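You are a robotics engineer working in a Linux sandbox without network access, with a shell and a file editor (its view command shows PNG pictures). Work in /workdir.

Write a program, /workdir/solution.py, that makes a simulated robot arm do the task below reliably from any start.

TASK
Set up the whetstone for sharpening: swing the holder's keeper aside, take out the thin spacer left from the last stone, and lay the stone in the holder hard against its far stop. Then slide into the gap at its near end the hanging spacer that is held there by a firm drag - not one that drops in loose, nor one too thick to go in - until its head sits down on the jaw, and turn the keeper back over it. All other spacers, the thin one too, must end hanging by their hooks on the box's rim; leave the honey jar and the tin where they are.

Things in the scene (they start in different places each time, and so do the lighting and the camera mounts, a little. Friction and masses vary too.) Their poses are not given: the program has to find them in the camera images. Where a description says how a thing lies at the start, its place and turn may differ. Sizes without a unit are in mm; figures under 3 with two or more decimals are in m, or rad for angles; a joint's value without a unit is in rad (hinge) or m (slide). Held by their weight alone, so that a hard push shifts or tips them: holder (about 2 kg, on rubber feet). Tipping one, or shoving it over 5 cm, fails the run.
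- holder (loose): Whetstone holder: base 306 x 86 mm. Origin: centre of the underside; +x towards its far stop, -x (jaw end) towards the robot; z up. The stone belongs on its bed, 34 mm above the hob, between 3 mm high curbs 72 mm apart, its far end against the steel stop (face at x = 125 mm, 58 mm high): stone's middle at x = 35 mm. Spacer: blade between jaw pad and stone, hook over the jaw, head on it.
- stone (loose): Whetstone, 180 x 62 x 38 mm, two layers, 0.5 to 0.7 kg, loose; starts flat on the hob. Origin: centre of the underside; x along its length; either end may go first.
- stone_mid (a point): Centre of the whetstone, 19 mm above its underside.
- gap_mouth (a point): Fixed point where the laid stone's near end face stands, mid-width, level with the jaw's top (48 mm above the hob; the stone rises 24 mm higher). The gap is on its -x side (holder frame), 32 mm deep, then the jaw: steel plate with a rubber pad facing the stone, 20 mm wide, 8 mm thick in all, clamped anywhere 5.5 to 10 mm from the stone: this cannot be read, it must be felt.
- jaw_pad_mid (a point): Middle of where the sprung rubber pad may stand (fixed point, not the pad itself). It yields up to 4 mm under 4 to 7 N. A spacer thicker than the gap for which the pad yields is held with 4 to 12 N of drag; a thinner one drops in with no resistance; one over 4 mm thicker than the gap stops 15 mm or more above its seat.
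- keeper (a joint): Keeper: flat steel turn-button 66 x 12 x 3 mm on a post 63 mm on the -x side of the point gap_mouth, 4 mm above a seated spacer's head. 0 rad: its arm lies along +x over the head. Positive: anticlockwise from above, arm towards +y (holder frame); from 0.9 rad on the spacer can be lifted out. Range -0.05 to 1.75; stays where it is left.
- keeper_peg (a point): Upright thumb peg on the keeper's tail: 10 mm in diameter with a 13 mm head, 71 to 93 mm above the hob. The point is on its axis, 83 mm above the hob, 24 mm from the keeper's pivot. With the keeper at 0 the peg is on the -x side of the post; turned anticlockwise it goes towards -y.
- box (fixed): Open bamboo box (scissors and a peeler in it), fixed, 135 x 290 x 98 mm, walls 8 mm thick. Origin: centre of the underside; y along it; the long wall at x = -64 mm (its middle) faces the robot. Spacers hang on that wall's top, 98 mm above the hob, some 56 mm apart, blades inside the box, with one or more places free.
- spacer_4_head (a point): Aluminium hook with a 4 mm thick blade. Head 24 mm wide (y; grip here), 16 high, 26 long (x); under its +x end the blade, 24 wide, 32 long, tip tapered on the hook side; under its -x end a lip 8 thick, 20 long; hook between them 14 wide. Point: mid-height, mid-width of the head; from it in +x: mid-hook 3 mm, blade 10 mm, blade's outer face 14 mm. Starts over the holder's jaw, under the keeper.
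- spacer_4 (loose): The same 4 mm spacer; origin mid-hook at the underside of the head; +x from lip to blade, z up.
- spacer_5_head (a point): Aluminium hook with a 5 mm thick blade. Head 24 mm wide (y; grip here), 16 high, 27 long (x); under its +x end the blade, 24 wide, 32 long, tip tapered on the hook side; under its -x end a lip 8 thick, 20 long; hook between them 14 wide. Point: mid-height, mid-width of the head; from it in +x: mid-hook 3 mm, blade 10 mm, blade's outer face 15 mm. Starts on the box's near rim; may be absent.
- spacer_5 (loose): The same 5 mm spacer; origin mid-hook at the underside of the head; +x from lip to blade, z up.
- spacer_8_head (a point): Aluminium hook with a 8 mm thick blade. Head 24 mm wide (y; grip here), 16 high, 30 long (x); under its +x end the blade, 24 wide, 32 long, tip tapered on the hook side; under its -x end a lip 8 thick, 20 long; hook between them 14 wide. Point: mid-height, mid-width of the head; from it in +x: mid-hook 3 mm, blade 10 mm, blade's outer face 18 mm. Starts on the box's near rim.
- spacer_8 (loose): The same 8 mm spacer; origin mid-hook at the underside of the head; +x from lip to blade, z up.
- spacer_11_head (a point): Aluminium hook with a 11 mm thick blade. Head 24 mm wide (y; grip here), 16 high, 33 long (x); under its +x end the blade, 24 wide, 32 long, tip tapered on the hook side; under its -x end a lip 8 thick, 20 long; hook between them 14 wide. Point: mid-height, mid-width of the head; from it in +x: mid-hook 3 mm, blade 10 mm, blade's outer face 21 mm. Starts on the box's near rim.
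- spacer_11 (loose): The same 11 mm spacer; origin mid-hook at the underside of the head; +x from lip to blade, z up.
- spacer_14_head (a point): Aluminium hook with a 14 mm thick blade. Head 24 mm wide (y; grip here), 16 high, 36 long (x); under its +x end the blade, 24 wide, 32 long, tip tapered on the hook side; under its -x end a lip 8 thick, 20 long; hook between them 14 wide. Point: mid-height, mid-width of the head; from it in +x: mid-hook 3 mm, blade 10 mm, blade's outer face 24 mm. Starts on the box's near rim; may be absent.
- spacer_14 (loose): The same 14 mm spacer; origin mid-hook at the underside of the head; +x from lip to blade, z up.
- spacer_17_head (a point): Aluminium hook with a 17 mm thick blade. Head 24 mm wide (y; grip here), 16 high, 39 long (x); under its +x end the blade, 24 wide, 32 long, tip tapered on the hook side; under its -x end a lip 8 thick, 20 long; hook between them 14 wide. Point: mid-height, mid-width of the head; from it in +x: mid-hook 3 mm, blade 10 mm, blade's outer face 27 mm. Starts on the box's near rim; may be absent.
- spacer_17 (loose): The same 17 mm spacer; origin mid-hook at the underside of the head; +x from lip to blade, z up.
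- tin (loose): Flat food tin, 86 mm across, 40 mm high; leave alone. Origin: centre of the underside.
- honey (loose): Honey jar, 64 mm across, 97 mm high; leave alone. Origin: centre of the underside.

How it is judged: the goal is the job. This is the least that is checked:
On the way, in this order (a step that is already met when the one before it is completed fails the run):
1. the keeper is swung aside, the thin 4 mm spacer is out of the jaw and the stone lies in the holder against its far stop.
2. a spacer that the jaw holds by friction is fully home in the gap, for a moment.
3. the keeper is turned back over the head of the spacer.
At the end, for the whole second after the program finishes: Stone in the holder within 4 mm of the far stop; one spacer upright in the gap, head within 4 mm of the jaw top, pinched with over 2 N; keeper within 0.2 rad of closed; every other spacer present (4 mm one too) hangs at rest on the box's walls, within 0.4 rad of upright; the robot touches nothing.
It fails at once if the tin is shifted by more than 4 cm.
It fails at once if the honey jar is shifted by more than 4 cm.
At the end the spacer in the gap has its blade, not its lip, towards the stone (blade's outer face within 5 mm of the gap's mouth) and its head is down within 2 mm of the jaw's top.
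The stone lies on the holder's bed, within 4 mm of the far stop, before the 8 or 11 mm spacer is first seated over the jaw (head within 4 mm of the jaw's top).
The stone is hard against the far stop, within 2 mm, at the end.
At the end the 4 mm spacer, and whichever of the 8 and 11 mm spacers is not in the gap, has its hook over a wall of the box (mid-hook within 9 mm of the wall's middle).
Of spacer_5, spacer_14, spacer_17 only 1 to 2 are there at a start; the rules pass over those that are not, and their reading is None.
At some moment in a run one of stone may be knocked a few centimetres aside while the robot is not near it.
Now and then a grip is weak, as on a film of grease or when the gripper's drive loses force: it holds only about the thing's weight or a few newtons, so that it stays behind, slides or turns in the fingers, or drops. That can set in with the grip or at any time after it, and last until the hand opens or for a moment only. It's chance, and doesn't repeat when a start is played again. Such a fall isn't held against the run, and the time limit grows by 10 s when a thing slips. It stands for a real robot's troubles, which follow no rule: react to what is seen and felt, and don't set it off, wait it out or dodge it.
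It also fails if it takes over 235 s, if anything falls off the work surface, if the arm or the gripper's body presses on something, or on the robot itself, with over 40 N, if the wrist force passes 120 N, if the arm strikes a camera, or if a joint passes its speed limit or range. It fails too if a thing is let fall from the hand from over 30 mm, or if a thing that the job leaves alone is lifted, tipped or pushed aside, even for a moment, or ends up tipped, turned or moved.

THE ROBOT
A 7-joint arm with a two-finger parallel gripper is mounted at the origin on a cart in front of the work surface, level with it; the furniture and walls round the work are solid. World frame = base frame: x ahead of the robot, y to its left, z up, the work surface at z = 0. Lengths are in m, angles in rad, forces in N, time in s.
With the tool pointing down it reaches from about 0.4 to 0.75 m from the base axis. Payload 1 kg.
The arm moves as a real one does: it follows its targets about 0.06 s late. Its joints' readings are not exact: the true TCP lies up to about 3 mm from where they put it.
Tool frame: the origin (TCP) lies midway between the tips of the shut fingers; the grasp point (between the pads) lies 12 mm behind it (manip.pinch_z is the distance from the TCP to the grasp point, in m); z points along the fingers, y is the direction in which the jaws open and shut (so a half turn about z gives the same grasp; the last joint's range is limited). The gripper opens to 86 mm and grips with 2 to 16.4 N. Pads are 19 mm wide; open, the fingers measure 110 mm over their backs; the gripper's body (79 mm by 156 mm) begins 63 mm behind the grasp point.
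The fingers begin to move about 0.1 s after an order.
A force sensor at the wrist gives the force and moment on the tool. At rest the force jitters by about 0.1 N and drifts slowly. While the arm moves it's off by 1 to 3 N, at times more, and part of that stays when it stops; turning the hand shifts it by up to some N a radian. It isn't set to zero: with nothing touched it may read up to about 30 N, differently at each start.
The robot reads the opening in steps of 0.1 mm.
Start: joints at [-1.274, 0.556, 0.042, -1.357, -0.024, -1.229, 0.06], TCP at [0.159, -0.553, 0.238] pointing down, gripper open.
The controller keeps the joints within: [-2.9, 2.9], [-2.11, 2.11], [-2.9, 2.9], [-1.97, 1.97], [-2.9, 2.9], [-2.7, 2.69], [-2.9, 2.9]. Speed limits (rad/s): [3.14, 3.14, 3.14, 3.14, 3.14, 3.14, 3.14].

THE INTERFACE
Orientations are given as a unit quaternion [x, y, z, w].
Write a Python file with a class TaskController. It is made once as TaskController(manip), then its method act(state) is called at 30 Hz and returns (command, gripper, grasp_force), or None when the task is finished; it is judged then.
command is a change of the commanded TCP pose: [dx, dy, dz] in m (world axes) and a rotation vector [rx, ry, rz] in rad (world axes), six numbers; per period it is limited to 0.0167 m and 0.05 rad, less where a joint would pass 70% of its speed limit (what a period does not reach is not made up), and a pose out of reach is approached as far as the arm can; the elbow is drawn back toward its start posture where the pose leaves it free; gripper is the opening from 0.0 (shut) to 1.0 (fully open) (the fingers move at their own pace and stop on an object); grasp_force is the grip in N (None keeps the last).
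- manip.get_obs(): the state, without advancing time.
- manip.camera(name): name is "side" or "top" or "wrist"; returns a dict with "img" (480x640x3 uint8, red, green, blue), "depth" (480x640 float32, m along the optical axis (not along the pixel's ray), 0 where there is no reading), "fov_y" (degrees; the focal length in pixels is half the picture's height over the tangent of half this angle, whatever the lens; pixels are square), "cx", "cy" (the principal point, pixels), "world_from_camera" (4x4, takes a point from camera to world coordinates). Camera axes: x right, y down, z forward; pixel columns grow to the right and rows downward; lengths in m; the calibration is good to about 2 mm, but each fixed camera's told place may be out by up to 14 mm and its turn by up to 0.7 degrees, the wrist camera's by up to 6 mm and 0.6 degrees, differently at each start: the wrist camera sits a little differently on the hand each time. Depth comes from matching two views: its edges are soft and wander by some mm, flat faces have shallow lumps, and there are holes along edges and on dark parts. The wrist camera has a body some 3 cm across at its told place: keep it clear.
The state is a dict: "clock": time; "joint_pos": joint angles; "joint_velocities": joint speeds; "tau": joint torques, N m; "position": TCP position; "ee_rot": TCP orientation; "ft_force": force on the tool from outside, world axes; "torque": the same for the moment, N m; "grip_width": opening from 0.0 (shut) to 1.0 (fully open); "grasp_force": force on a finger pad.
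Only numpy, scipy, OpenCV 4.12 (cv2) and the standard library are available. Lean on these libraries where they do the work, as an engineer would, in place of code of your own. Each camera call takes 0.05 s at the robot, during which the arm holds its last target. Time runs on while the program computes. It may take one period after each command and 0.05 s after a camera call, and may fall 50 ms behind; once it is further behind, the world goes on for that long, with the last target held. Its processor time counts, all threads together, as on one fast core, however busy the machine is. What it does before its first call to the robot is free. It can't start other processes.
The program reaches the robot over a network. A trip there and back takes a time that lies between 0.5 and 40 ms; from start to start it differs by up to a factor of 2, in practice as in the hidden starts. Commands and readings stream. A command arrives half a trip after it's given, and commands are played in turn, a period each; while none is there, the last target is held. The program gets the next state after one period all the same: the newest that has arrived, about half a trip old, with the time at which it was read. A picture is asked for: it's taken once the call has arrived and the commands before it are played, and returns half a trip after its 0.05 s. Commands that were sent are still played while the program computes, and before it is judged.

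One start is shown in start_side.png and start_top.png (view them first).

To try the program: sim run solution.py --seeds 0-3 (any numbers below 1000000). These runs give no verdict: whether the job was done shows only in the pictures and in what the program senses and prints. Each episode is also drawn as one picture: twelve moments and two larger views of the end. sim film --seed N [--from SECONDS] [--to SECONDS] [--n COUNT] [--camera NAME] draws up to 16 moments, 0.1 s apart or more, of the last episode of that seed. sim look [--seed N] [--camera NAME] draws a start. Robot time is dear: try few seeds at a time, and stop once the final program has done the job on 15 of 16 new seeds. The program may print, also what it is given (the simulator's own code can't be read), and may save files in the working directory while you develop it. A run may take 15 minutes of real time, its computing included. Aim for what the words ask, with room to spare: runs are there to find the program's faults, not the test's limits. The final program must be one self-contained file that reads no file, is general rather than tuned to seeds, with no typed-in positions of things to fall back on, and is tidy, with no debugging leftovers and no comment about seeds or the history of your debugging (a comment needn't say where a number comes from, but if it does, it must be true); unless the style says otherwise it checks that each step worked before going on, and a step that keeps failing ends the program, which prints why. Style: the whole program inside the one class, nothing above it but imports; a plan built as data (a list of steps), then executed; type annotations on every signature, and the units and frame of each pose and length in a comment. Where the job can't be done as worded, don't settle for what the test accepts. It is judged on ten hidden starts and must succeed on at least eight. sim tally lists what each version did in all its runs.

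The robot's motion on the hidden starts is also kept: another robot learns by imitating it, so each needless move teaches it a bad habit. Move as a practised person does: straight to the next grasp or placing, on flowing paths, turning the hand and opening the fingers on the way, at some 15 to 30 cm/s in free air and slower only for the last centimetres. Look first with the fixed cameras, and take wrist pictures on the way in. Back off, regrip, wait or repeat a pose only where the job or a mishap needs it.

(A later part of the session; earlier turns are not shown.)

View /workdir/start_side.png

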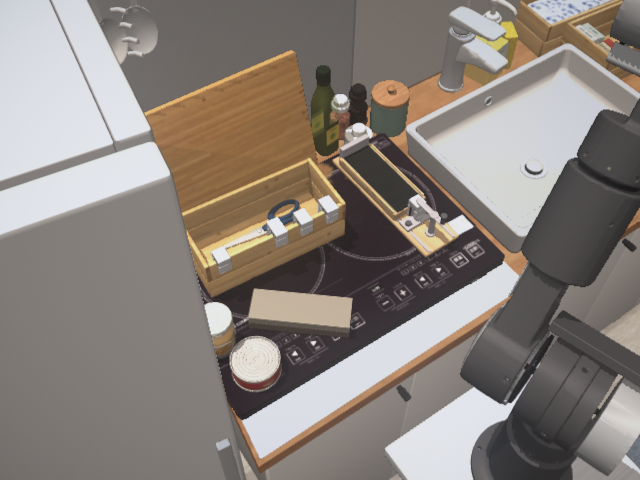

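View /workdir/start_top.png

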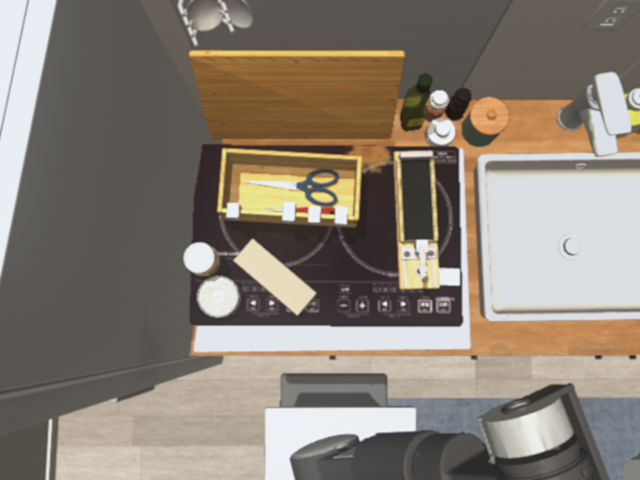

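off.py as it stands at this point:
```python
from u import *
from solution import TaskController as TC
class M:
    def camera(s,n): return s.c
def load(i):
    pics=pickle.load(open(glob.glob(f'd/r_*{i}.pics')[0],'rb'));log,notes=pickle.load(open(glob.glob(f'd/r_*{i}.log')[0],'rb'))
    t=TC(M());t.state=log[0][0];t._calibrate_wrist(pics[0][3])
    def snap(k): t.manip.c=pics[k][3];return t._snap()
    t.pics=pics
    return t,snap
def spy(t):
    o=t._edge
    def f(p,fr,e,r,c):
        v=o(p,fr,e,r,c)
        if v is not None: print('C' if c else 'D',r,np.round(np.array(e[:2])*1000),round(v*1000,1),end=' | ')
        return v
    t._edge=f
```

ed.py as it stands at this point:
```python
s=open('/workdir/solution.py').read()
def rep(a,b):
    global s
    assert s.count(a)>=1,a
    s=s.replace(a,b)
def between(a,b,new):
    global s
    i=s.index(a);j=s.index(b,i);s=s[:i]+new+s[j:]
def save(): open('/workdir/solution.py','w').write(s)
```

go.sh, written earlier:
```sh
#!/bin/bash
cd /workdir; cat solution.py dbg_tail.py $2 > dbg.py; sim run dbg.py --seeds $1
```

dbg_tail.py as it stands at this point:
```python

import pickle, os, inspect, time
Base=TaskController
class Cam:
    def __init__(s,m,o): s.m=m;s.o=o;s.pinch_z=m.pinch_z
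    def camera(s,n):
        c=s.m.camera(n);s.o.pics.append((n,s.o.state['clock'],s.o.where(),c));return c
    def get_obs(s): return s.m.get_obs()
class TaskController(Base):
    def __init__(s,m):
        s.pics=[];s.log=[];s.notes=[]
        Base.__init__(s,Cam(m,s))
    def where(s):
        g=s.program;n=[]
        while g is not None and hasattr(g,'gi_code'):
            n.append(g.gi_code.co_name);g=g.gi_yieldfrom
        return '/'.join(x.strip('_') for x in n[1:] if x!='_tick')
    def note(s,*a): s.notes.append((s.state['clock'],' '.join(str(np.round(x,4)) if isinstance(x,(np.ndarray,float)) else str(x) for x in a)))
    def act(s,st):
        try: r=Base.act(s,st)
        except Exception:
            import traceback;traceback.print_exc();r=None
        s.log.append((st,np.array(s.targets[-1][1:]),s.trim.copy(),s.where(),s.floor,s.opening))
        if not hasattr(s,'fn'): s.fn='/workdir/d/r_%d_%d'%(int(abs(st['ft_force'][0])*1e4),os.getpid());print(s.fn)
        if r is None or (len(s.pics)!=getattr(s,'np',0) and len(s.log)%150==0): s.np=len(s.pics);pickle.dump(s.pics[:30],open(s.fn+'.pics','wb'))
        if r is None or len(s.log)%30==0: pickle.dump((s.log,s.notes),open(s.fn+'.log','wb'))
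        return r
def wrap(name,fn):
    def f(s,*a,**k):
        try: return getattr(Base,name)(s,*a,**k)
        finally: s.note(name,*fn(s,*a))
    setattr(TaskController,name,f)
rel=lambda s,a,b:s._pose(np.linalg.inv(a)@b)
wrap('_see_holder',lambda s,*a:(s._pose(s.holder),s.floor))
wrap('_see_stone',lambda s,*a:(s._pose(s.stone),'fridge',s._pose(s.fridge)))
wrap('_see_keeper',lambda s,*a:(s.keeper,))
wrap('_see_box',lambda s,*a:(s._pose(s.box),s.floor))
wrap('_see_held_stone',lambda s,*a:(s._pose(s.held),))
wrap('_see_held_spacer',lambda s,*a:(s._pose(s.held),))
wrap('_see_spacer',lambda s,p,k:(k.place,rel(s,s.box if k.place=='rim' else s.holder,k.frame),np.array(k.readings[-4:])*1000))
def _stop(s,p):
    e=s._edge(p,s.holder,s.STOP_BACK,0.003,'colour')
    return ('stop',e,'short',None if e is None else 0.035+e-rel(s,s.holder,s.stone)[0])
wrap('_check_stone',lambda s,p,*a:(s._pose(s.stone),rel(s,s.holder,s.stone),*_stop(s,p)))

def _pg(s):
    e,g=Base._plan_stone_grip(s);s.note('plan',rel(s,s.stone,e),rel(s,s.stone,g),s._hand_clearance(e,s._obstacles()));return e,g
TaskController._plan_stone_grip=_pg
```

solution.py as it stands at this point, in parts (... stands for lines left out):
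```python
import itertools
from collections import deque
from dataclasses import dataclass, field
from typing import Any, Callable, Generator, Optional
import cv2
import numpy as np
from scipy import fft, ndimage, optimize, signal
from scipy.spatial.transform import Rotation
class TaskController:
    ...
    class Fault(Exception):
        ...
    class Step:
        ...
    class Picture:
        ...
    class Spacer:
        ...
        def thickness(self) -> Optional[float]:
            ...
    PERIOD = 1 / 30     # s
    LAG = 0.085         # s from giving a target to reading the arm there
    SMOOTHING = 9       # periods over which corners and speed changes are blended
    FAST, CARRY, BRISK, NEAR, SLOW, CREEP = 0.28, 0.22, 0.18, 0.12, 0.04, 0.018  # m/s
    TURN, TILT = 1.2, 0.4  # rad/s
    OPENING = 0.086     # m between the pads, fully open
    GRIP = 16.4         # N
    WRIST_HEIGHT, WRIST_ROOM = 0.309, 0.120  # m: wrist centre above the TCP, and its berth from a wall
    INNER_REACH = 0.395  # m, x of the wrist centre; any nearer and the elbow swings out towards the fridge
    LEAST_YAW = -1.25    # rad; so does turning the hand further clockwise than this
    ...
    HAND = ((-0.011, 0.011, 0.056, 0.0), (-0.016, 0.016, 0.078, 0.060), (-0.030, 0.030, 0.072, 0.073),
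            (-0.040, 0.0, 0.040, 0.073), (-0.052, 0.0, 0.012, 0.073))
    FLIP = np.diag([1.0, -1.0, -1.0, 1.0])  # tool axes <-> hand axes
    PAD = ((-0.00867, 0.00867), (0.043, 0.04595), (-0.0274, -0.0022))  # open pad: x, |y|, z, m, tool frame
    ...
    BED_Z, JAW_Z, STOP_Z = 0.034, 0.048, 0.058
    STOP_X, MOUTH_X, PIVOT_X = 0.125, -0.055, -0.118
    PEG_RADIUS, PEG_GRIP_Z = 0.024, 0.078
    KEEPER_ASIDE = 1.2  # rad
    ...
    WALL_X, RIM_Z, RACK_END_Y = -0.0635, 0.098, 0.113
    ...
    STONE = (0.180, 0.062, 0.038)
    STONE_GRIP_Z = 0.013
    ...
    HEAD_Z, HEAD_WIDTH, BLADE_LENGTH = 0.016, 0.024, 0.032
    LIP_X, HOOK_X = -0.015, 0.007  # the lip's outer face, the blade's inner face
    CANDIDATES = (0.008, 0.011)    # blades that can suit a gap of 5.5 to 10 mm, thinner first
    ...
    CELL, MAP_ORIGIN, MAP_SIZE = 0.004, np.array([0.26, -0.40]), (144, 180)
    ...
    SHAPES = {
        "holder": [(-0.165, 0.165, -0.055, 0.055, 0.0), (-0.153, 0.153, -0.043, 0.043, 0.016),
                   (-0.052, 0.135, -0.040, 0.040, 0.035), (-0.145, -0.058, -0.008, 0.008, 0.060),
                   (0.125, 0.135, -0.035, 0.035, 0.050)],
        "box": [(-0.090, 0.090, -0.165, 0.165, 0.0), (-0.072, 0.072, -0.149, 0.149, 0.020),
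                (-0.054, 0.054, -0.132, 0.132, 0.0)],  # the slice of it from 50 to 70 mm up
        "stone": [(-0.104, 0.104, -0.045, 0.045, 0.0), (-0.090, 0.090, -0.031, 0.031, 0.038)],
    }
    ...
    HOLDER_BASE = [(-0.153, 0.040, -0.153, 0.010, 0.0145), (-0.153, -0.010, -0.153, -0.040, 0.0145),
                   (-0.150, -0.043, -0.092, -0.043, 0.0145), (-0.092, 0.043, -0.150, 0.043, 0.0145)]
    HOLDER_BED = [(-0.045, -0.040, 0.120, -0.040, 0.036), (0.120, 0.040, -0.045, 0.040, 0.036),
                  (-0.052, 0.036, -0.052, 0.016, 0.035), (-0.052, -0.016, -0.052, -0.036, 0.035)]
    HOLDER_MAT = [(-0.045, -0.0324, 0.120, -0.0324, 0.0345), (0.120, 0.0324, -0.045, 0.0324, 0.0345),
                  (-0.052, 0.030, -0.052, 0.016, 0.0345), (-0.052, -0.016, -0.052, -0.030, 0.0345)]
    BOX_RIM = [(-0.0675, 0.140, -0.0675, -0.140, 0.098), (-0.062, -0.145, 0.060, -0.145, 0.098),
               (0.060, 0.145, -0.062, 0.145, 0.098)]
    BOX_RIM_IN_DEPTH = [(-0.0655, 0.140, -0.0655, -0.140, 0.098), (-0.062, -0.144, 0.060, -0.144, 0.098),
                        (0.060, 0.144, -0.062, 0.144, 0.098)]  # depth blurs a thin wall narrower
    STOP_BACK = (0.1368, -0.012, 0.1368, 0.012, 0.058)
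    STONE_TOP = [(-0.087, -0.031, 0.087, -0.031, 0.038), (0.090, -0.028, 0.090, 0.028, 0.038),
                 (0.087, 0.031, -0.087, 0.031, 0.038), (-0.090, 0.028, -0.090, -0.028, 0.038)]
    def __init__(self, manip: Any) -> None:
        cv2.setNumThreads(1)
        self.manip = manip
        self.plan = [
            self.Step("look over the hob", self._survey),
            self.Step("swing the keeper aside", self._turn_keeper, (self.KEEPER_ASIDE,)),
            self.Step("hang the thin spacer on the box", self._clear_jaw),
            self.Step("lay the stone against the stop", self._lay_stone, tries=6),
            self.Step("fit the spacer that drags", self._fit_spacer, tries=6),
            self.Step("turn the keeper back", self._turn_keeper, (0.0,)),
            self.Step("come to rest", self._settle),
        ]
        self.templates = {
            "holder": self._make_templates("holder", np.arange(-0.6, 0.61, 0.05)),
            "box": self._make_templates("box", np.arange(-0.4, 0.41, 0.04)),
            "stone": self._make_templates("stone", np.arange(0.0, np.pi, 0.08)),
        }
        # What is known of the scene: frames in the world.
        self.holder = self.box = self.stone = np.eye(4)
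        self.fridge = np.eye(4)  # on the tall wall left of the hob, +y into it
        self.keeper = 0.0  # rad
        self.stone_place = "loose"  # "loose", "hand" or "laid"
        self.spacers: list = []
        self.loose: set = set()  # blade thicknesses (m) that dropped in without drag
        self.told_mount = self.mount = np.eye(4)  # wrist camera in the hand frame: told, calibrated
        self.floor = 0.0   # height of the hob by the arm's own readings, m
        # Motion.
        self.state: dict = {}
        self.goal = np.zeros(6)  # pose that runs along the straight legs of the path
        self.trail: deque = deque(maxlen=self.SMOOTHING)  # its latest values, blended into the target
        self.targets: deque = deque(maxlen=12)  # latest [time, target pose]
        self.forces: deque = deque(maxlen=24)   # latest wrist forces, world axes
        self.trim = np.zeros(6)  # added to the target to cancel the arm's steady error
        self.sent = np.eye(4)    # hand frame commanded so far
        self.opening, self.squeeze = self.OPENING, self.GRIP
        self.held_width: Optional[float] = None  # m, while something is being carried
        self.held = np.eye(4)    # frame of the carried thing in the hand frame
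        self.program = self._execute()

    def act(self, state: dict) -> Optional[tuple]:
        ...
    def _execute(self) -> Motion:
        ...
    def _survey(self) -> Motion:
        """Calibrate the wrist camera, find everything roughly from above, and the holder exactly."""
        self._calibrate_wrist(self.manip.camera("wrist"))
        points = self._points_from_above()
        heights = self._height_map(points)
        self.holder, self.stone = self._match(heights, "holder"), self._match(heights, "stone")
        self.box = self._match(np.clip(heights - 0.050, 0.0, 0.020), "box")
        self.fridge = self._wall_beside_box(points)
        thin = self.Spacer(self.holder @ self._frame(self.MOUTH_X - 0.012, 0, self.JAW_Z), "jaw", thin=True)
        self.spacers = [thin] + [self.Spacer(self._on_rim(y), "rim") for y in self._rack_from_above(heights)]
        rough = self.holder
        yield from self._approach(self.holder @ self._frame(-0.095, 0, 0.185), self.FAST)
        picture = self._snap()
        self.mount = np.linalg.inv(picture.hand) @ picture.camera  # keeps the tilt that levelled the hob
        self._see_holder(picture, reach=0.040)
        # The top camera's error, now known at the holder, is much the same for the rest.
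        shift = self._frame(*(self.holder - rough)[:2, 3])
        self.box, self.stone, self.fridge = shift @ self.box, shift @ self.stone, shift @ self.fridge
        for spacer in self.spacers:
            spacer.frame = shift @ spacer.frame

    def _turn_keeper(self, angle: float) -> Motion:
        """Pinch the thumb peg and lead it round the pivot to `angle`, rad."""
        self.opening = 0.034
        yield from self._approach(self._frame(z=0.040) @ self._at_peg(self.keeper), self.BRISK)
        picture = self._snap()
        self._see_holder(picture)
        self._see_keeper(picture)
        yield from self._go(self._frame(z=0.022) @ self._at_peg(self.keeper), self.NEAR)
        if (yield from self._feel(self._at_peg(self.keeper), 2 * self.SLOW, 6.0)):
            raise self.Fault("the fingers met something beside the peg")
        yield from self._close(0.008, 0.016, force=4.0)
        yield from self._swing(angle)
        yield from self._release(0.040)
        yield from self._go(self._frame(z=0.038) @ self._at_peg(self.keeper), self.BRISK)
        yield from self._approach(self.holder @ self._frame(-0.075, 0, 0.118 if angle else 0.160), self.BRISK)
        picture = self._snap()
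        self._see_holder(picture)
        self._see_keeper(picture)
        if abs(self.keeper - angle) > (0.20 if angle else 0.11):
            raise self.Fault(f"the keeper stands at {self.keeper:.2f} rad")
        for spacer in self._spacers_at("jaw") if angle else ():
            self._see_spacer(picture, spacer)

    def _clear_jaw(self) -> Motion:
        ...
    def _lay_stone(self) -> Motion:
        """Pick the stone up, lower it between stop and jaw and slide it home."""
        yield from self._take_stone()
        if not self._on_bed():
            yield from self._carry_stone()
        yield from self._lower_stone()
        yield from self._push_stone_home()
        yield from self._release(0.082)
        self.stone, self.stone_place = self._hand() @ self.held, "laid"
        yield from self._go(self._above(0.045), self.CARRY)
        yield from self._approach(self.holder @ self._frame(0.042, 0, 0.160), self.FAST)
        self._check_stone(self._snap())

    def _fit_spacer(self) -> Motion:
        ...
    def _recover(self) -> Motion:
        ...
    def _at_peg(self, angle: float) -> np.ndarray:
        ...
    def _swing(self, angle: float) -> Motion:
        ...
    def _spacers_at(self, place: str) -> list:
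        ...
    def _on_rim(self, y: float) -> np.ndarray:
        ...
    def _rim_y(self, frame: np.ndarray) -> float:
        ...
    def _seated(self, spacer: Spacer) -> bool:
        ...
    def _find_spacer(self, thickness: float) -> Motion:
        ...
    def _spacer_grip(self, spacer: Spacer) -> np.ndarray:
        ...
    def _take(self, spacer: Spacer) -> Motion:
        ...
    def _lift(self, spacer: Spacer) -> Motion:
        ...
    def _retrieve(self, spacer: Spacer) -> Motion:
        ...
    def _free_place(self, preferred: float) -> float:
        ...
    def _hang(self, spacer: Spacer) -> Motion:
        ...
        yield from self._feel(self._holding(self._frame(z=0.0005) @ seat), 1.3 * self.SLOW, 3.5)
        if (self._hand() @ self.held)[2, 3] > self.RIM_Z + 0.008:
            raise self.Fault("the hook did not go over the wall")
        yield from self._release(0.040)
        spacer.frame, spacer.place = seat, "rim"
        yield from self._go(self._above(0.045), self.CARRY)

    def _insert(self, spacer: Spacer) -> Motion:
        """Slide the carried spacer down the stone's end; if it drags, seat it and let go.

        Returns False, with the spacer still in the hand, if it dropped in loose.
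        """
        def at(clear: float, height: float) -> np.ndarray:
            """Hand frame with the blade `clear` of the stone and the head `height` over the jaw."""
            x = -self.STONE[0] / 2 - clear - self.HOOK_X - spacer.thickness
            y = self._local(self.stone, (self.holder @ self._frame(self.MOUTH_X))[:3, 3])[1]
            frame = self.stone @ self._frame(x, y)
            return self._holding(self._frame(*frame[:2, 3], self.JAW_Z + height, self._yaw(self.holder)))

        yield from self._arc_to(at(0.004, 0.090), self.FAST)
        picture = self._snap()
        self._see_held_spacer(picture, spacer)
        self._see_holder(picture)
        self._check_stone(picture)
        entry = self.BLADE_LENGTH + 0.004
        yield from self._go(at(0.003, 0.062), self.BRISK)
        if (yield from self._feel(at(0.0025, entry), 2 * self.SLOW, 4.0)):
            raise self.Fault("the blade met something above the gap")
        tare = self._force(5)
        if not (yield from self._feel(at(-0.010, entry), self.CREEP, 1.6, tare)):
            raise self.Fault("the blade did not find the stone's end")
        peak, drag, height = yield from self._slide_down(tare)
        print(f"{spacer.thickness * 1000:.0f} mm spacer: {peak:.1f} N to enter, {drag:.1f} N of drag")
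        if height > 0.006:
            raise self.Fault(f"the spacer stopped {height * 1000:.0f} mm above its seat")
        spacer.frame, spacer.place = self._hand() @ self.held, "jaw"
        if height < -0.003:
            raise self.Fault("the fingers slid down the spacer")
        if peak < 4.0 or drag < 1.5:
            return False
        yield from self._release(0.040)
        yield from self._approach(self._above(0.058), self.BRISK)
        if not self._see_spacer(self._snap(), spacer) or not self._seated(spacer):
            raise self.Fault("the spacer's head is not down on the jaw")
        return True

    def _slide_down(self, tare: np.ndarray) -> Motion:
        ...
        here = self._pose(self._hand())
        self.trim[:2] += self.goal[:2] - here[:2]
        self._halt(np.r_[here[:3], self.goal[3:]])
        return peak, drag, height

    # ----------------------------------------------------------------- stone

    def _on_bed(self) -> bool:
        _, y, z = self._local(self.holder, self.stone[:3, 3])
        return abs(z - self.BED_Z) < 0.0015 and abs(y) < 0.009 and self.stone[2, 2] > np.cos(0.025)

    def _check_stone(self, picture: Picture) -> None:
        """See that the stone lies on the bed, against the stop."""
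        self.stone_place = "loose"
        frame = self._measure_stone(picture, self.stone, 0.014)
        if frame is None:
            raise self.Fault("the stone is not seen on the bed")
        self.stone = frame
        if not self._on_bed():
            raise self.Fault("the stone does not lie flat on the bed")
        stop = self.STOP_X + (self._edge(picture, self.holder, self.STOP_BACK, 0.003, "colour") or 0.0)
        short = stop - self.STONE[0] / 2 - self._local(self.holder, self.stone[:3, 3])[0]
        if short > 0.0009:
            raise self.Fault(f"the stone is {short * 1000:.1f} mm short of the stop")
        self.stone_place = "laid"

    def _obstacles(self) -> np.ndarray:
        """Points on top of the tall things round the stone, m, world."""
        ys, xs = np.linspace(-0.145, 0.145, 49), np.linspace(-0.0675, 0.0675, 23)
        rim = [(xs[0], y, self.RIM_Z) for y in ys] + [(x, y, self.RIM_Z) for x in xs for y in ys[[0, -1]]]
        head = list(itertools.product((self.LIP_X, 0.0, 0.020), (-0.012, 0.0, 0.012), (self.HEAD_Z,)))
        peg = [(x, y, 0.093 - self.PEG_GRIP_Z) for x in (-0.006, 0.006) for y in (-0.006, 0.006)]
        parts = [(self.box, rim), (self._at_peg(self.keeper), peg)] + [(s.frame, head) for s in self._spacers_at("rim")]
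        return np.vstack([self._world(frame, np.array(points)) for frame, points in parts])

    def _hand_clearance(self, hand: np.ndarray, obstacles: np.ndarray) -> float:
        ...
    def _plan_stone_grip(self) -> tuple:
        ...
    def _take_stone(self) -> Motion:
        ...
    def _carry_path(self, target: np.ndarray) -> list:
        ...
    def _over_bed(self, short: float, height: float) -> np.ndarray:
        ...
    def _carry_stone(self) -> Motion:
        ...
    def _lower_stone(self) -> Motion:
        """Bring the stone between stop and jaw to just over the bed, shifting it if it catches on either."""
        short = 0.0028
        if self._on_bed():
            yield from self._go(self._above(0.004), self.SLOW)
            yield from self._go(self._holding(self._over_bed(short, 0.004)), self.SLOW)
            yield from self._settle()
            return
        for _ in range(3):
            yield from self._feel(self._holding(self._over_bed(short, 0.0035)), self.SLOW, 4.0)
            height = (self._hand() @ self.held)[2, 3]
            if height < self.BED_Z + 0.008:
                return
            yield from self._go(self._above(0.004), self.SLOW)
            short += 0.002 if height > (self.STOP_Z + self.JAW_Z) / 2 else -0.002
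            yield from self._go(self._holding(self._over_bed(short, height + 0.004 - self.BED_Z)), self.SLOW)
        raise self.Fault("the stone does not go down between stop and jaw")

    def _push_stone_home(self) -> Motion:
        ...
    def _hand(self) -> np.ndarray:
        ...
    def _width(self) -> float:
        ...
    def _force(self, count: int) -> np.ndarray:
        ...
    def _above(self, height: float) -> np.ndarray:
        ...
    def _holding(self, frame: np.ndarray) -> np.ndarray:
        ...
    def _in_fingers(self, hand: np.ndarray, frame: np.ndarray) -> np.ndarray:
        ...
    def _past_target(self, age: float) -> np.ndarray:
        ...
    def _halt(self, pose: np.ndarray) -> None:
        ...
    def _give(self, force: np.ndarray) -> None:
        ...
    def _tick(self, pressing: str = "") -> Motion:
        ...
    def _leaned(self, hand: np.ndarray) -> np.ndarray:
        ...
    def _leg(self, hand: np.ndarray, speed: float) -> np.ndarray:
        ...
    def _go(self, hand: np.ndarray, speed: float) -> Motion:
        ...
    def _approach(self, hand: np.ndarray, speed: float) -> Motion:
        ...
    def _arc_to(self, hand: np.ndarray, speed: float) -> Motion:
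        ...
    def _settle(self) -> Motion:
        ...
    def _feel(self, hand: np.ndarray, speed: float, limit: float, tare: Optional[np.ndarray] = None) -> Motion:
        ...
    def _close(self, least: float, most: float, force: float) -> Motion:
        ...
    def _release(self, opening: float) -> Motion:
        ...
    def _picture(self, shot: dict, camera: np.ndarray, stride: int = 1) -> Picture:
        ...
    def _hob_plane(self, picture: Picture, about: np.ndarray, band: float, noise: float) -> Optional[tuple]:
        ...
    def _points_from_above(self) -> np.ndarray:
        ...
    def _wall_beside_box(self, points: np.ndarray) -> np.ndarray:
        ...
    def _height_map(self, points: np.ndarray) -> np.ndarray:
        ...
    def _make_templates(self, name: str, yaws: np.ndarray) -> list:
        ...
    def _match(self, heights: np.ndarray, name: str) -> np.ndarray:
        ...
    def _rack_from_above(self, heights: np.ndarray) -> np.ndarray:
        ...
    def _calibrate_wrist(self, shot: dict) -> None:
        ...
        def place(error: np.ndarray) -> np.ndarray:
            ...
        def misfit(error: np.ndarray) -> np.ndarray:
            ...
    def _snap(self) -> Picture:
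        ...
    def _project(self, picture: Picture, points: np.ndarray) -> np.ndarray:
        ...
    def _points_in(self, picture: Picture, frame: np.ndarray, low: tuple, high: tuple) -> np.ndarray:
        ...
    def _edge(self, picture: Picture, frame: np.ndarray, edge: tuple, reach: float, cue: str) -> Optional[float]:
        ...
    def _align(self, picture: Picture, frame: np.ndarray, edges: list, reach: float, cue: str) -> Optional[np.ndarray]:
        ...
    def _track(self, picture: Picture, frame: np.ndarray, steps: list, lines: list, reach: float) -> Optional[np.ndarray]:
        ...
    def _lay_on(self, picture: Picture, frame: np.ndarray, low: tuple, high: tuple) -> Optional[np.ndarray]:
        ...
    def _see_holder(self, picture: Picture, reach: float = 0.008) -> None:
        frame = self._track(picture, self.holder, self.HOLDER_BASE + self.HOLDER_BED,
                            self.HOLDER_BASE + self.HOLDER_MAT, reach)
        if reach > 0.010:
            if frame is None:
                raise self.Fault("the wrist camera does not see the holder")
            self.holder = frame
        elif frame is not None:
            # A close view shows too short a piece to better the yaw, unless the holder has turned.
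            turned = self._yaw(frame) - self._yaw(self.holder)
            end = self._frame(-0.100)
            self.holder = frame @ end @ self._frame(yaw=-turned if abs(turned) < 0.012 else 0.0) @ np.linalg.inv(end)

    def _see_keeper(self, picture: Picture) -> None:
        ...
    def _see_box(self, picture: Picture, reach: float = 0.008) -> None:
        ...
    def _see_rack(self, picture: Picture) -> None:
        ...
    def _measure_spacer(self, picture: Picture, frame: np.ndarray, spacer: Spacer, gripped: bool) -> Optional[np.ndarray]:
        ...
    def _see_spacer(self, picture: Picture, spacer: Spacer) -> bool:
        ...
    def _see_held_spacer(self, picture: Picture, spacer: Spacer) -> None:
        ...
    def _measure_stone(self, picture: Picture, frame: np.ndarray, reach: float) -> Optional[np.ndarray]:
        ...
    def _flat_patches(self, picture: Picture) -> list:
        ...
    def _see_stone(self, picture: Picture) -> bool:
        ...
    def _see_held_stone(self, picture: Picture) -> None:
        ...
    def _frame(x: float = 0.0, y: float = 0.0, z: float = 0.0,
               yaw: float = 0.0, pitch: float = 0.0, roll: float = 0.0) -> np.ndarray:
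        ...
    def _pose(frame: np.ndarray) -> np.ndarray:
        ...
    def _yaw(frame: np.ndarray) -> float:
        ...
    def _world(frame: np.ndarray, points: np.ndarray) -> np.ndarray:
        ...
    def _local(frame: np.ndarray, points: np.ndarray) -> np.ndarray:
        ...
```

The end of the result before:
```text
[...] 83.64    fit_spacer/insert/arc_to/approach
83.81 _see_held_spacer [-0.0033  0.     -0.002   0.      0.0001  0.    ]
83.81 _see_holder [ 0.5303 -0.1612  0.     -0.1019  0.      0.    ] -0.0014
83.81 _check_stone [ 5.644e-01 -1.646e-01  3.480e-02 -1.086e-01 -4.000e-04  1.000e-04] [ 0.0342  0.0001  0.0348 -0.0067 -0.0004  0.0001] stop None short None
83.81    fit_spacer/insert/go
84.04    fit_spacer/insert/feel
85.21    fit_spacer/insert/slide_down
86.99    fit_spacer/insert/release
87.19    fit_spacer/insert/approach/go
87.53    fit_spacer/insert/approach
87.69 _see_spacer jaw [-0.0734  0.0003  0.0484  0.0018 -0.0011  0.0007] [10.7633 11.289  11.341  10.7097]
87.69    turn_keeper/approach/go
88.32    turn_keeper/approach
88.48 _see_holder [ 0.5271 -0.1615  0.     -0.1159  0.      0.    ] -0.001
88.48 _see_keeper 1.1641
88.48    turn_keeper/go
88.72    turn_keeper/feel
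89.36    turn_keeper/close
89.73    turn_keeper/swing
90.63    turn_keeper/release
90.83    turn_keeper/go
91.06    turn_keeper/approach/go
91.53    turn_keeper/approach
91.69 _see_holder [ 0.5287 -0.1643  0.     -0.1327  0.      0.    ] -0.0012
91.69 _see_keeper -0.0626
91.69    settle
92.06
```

```bash
cd /workdir && cat > t4.py <<'E'
from off import *
for i in (2660,2656,2716,2735,2658,2719,2701):
    t,snap=load(i);log,notes=pickle.load(open(glob.glob(f'd/r_*{i}.log')[0],'rb'))
    n=[x for x in notes if x[1].startswith('_see_holder')][0][1];H=t._frame(*map(float,n[n.index('[')+1:n.index(']')].split()))
    print(i,t._pose(H))
    for k,p in enumerate(t.pics):
        if k<2 or not any(w in p[2] for w in('survey','turn_keeper','insert')) and p[2] not in('lay_stone','fit_spacer/lay_stone'): continue
        l=min(log,key=lambda l:abs(l[0]['clock']-p[1]));t.floor=l[4];t.held_width=.024 if 'insert' in p[2] and l[0]['grip_width']<.35 else None
        pic=snap(k)
        if k==2: t.mount=np.linalg.inv(pic.hand)@pic.camera
        f=t._track(pic,H,t.HOLDER_BASE+t.HOLDER_BED,t.HOLDER_BASE+t.HOLDER_MAT,.008)
        if f is None: print('  ',p[2],None);continue
        r=np.linalg.inv(H@t._frame(-.1))@f@t._frame(-.1)
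        print('  %.1f'%p[1],p[2],(t._pose(r)[[0,1,3]]*1000).round(1), t._edge(pic,f,t.STOP_BACK,.004,'colour'))
E
python3 t4.py
```

```text
2660 [ 0.5364 -0.1437  0.     -0.0642  0.      0.    ]
2656 [ 0.555  -0.1828  0.     -0.1004  0.      0.    ]
2716 [ 0.4949 -0.1914  0.     -0.1282  0.      0.    ]
2735 [ 0.5468 -0.1918  0.     -0.1098  0.      0.    ]
2658 [ 0.5283 -0.163   0.     -0.124   0.      0.    ]
2719 [ 0.5244 -0.1555  0.     -0.001   0.      0.    ]
2701 [ 0.5467 -0.1844  0.     -0.0387  0.      0.    ]
```

```bash
cd /workdir && python3 - <<'E'
s=open('t4.py').read()
s=s.replace("        if k<2 or not","        l=[l for l in log if l[0]['clock']<p[1]-.001] or log;l=l[-1];p=(p[0],p[1],l[3])\n        if k<2 or not").replace("p[2] not in('lay_stone','fit_spacer/lay_stone')","not p[2].endswith('lay_stone/approach')")
open('t4.py','w').write(s)
E
python3 t4.py
```

```text
2660 [ 0.5364 -0.1437  0.     -0.0642  0.      0.    ]
  2.1 survey/approach [0. 0. 0.] None
  2.9 turn_keeper/approach [ 0.   0.4 -2.1] None
  6.4 turn_keeper/approach [ 0.8 -0.1 -2.8] None
  22.9 lay_stone/approach [ 0.  -1.4  1.7] 0.0013729528511230021
  27.8 fit_spacer/insert/arc_to/approach [ 0.  -0.2 -2. ] None
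  38.5 fit_spacer/insert/arc_to/approach [ 0.  -0.4 -1. ] None
   fit_spacer/insert/approach None
  43.0 turn_keeper/approach [-0.3  0.7 -0.5] None
  46.2 turn_keeper/approach [ 0.  -0.1  0.5] None
2656 [ 0.555  -0.1828  0.     -0.1004  0.      0.    ]
  2.0 survey/approach [ 0.  -0.   0.1] None
  2.8 turn_keeper/approach [-0.4  0.1 -1.9] None
  6.1 turn_keeper/approach [ 0.1  0.3 -2.8] None
  24.0 lay_stone/approach [ 0.   0.2 15. ] -7.870601201304566e-07
  28.8 fit_spacer/insert/arc_to/approach [ 0.   0.5 -5.9] None
  32.6 fit_spacer/insert/approach [ 0.   0.1 -0.4] None
  33.3 turn_keeper/approach [ -0.6   1.4 -12.7] None
  36.5 turn_keeper/approach [-1.1  0.8 30.2] None
2716 [ 0.4949 -0.1914  0.     -0.1282  0.      0.    ]
  2.0 survey/approach [ 0.   0.3 -2.2] None
  2.7 turn_keeper/approach [-0.9 -1.   5.4] None
  6.3 turn_keeper/approach [ 1.2 -0.7  0.3] None
  19.9 lay_stone/approach [ 0.  -2.5  8.8] 0.001070662792040247
  24.6 fit_spacer/insert/arc_to/approach [ 0.  -1.   5.9] None
  33.9 fit_spacer/lay_stone/approach [ 0.  -2.  18.5] 0.0009331511716473523
  41.3 fit_spacer/insert/arc_to/approach [ 0.  -1.8  5.9] None
  45.0 fit_spacer/insert/approach [ 0.6 -0.5 -2.9] None
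  45.8 turn_keeper/approach [-2.2 -0.7 16.7] None
  48.9 turn_keeper/approach [ 0.1 -1.5  9.8] None
2735 [ 0.5468 -0.1918  0.     -0.1098  0.      0.    ]
  2.0 survey/approach [0.  0.  0.1] None
  2.8 turn_keeper/approach [-0.1  0.4 -1.2] None
  6.1 turn_keeper/approach [ 0.4  0.2 -3.3] None
  18.6 lay_stone/approach [ 0.  -1.3 -7.2] 0.0004382303505565645
  24.2 fit_spacer/insert/arc_to/approach [ 0.   0.3 -1.1] None
  35.7 fit_spacer/insert/arc_to/approach [ 0.  0. -5.] None
  45.9 fit_spacer/lay_stone/approach [ 0.  -0.9  5.3] 0.0002113676093898239
  51.5 fit_spacer/insert/arc_to/approach [ 0.   0.1 -0.2] None
   fit_spacer/insert/approach None
  55.8 turn_keeper/approach [ 0.2  1.3 21.4] None
  59.0 turn_keeper/approach [0.3 0.3 5.8] None
2658 [ 0.5283 -0.163   0.     -0.124   0.      0.    ]
  2.0 survey/approach [ 0.   0.  -0.1] None
  2.7 turn_keeper/approach [-0.4  0.  -0.5] None
  6.2 turn_keeper/approach [  1.6   0.1 -10.3] None
  19.1 lay_stone/approach [ 0.  -1.7  1.2] 0.001976341598845662
  24.4 fit_spacer/insert/arc_to/approach [ 0.  -0.4 -6. ] None
  35.2 fit_spacer/insert/arc_to/approach [ 0.  -0.4  5.1] None
  44.3 fit_spacer/lay_stone/approach [ 0.  -1.5 -2.1] 0.002069362700163817
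  50.3 fit_spacer/lay_stone/approach [  0.   -1.7 -20.3] 0.0019773693650843205
  55.2 fit_spacer/insert/arc_to/approach [ 0.  -0.4 21.3] None
  64.6 fit_spacer/lay_stone/approach [ 0.  -2.2  7.6] 0.002209813970958829
  69.4 fit_spacer/insert/arc_to/approach [ 0.  -0.6 -1.8] None
2719 [ 0.5244 -0.1555  0.     -0.001   0.      0.    ]
  2.0 survey/approach [-0.   0.   0.1] None
  2.8 turn_keeper/approach [0.8 0.3 3.2] None
  6.3 turn_keeper/approach [ 0.9  0.2 -3. ] None
  20.0 lay_stone/approach [ 0.  -0.1 -2.4] 0.00194806914422754
  24.6 lay_stone/approach [-0.  -0.4 -2.9] 0.00190227276289276
  29.7 fit_spacer/insert/arc_to/approach [ 0.   0.4 23. ] None
  40.2 fit_spacer/insert/arc_to/approach [ 0.  -0.3 -4. ] None
   fit_spacer/insert/approach None
  45.0 turn_keeper/approach [0.2 0.8 5.8] None
  48.2 turn_keeper/approach [-0.8  0.  -7.3] None
2701 [ 0.5467 -0.1844  0.     -0.0387  0.      0.    ]
  2.0 survey/approach [ 0. -0. -0.] None
  2.7 turn_keeper/approach [-0.3  0.3 -1.8] None
  6.1 turn_keeper/approach [ 0.2 -0.1 -0.3] None
   lay_stone/approach None
  25.1 fit_spacer/insert/arc_to/approach [ 0.  -1.  -3.6] None
  33.5 fit_spacer/lay_stone/approach [ 0.  -0.9  5.2] 9.478945199028955e-05
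  37.1 fit_spacer/insert/arc_to/approach [ 0.  -0.4  0.2] None
  47.5 fit_spacer/insert/arc_to/approach [ 0.  -1.1  0. ] None
   fit_spacer/insert/approach None
  52.3 turn_keeper/approach [-0.4  0.7  3.9] None
  55.5 turn_keeper/approach [0.1 0.1 2.6] None
```

```bash
cd /workdir && python3 - <<'E'
from ed import *
rep("if abs(turned) < 0.012 else","if abs(turned) < 0.045 else")
rep("""        if not self._on_bed():
            yield from self._carry_stone()
""","""        yield from self._carry_stone()
""")
between("        if self._on_bed():\n            yield from self._go(self._above(0.004)","        for _ in range(3):","")
rep("self._over_bed(short, 0.0035)","self._over_bed(short, 0.006)")
rep("if height < self.BED_Z + 0.008:","if height < self.BED_Z + 0.010:")
rep("""        self._check_stone(self._snap())
""","""        picture = self._snap()
        stop = self.STOP_X + (self._edge(picture, self.holder, self.STOP_BACK, 0.003, "colour") or 0.0)
        self.home = self._stone_on_bed(picture)
        if self.home < stop - self.STONE[0] / 2 - 0.0012:
            raise self.Fault("the stone lies short of the stop")
        self.stone_place = "laid"
""")
rep("""self.stone, self.stone_place = self._hand() @ self.held, "laid"
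""","""self.stone, self.stone_place = self._hand() @ self.held, "loose"
""")
rep("""        self.spacers: list = []
""","""        self.home = 0.0  # m, holder frame: x at which the stone's middle was seen when against the stop
        self.spacers: list = []
""")
between("    def _on_bed(self)","    def _obstacles",'''    def _stone_on_bed(self, picture: Picture) -> float:
        """See that the stone lies flat on the bed; returns the x of its middle, m, holder frame."""
        frame = self._measure_stone(picture, self.stone, 0.014)
        if frame is not None:
            self.stone = frame
            x, y, z = self._local(self.holder, frame[:3, 3])
            if abs(z - self.BED_Z) < 0.0015 and abs(y) < 0.009 and frame[2, 2] > np.cos(0.025):
                return float(x)
        self.stone_place = "loose"
        raise self.Fault("the stone does not lie flat on the bed")

''')
between("    def _insert(self","        peak, drag, height = yield",'''    def _at_stone_end(self, spacer: Spacer, clear: float, height: float) -> np.ndarray:
        """Hand frame with the carried blade `clear` of the stone and the head `height` over the jaw, m."""
        x = -self.STONE[0] / 2 - clear - self.HOOK_X - spacer.thickness
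        y = self._local(self.stone, (self.holder @ self._frame(self.MOUTH_X))[:3, 3])[1]
        frame = self.stone @ self._frame(x, y)
        return self._holding(self._frame(*frame[:2, 3], self.JAW_Z + height, self._yaw(self.holder)))

    def _look_over_gap(self, spacer: Spacer) -> Motion:
        """Bring the carried spacer over the gap; returns how far the stone now lies from the stop, m."""
        yield from self._arc_to(self._at_stone_end(spacer, 0.004, 0.090), self.FAST)
        picture = self._snap()
        self._see_held_spacer(picture, spacer)
        self._see_holder(picture)
        return self.home - self._stone_on_bed(picture)

    def _press_stone_end(self, spacer: Spacer, force: float, speed: float) -> Motion:
        """Lower the blade to just above the jaw and press it on the stone's end with `force`, N.

        Returns the free wrist force, N, world axes.
        """
        height = self.BLADE_LENGTH + 0.004
        yield from self._go(self._at_stone_end(spacer, 0.003, 0.062), self.BRISK)
        if (yield from self._feel(self._at_stone_end(spacer, 0.0025, height), 2 * self.SLOW, 4.0)):
            raise self.Fault("the blade met something above the gap")
        tare = self._force(5)
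        travel = 0.006 + 0.003 * force  # the arm is soft sideways
        if not (yield from self._feel(self._at_stone_end(spacer, -travel, height), speed, force, tare)):
            raise self.Fault("the blade did not find the stone's end")
        return tare

    def _insert(self, spacer: Spacer) -> Motion:
        """Slide the carried spacer down the stone's end; if it drags, seat it and let go.

        Returns False, with the spacer still in the hand, if it dropped in loose.
        """
        short = yield from self._look_over_gap(spacer)
        if short > 0.001:
            print(f"The stone has moved {short * 1000:.1f} mm off the stop; pushing it back.")
            yield from self._press_stone_end(spacer, 9.5, self.SLOW)
            yield from self._go(self._at_stone_end(spacer, 0.0, self.BLADE_LENGTH + 0.006), 2 * self.SLOW)
            short = yield from self._look_over_gap(spacer)
            if short > 0.0018:
                self.stone_place = "loose"
                raise self.Fault("the stone lies short of the stop")
            self.home -= short
        tare = yield from self._press_stone_end(spacer, 1.6, self.CREEP)
''')
save()
s=open('dbg_tail.py').read()
i=s.index("wrap('_check_stone'");j=s.index("\n",i)
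s=s[:i]+"wrap('_stone_on_bed',lambda s,p,*a:(s._pose(s.stone),rel(s,s.holder,s.stone),'home',s.home,*_stop(s,p)))"+s[j:]
open('dbg_tail.py','w').write(s)
E
rm old/*; mv d/r_* old; time ./go.sh 11,12,21,3
```

```text
seed 11: ran (58.03 s)
  peaks (forces smoothed over 0.04 s; joint_speed as a share of its limit): {'wrist_N': 13.29, 'joint_speed': 0.41}
  printed:
    /workdir/d/r_46953_3449
    8 mm spacer: 1.2 N to enter, 0.4 N of drag
    The stone has moved 2.7 mm off the stop; pushing it back.
    38.1 s: 'fit the spacer that drags', try 1: the blade did not find the stone's end
    11 mm spacer: 6.9 N to enter, 4.8 N of drag
    Done after 56.7 s.
seed 12: ran (48.56 s, 0.05 s of it while the program computed)
  peaks (forces smoothed over 0.04 s; joint_speed as a share of its limit): {'wrist_N': 16.93, 'joint_speed': 0.46}
  printed:
    /workdir/d/r_26444_3447
    8 mm spacer: 2.4 N to enter, 0.8 N of drag
    11 mm spacer: 11.3 N to enter, 8.8 N of drag
    Done after 47.2 s.
seed 21: ran (59.09 s, 0.15 s of it while the program computed)
  peaks (forces smoothed over 0.04 s; joint_speed as a share of its limit): {'wrist_N': 13.45, 'joint_speed': 0.39}
  printed:
    /workdir/d/r_39960_3451
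    8 mm spacer: 1.9 N to enter, 0.8 N of drag
    The stone has moved 3.2 mm off the stop; pushing it back.
    37.9 s: 'fit the spacer that drags', try 1: the blade did not find the stone's end
    11 mm spacer: 7.2 N to enter, 4.9 N of drag
    Done after 57.8 s.
seed 3: ran (58.1 s, 0.06 s of it while the program computed)
  peaks (forces smoothed over 0.04 s; joint_speed as a share of its limit): {'wrist_N': 13.0, 'joint_speed': 0.47}
  printed:
    /workdir/d/r_28525_3452
    8 mm spacer: 1.9 N to enter, 0.6 N of drag
    The stone has moved 7.9 mm off the stop; pushing it back.
    39.1 s: 'fit the spacer that drags', try 1: the blade did not find the stone's end
    11 mm spacer: 10.3 N to enter, 6.3 N of drag
    Done after 56.8 s.
seed 3 drawn, picture: /workdir/pics/film_58_3.png
seed 11 drawn, picture: /workdir/pics/film_58_11.png
seed 12 drawn, picture: /workdir/pics/film_58_12.png
seed 21 drawn, picture: /workdir/pics/film_58_21.png
4 run

real	1m53.343s
user	0m0.045s
sys	0m0.013s
```

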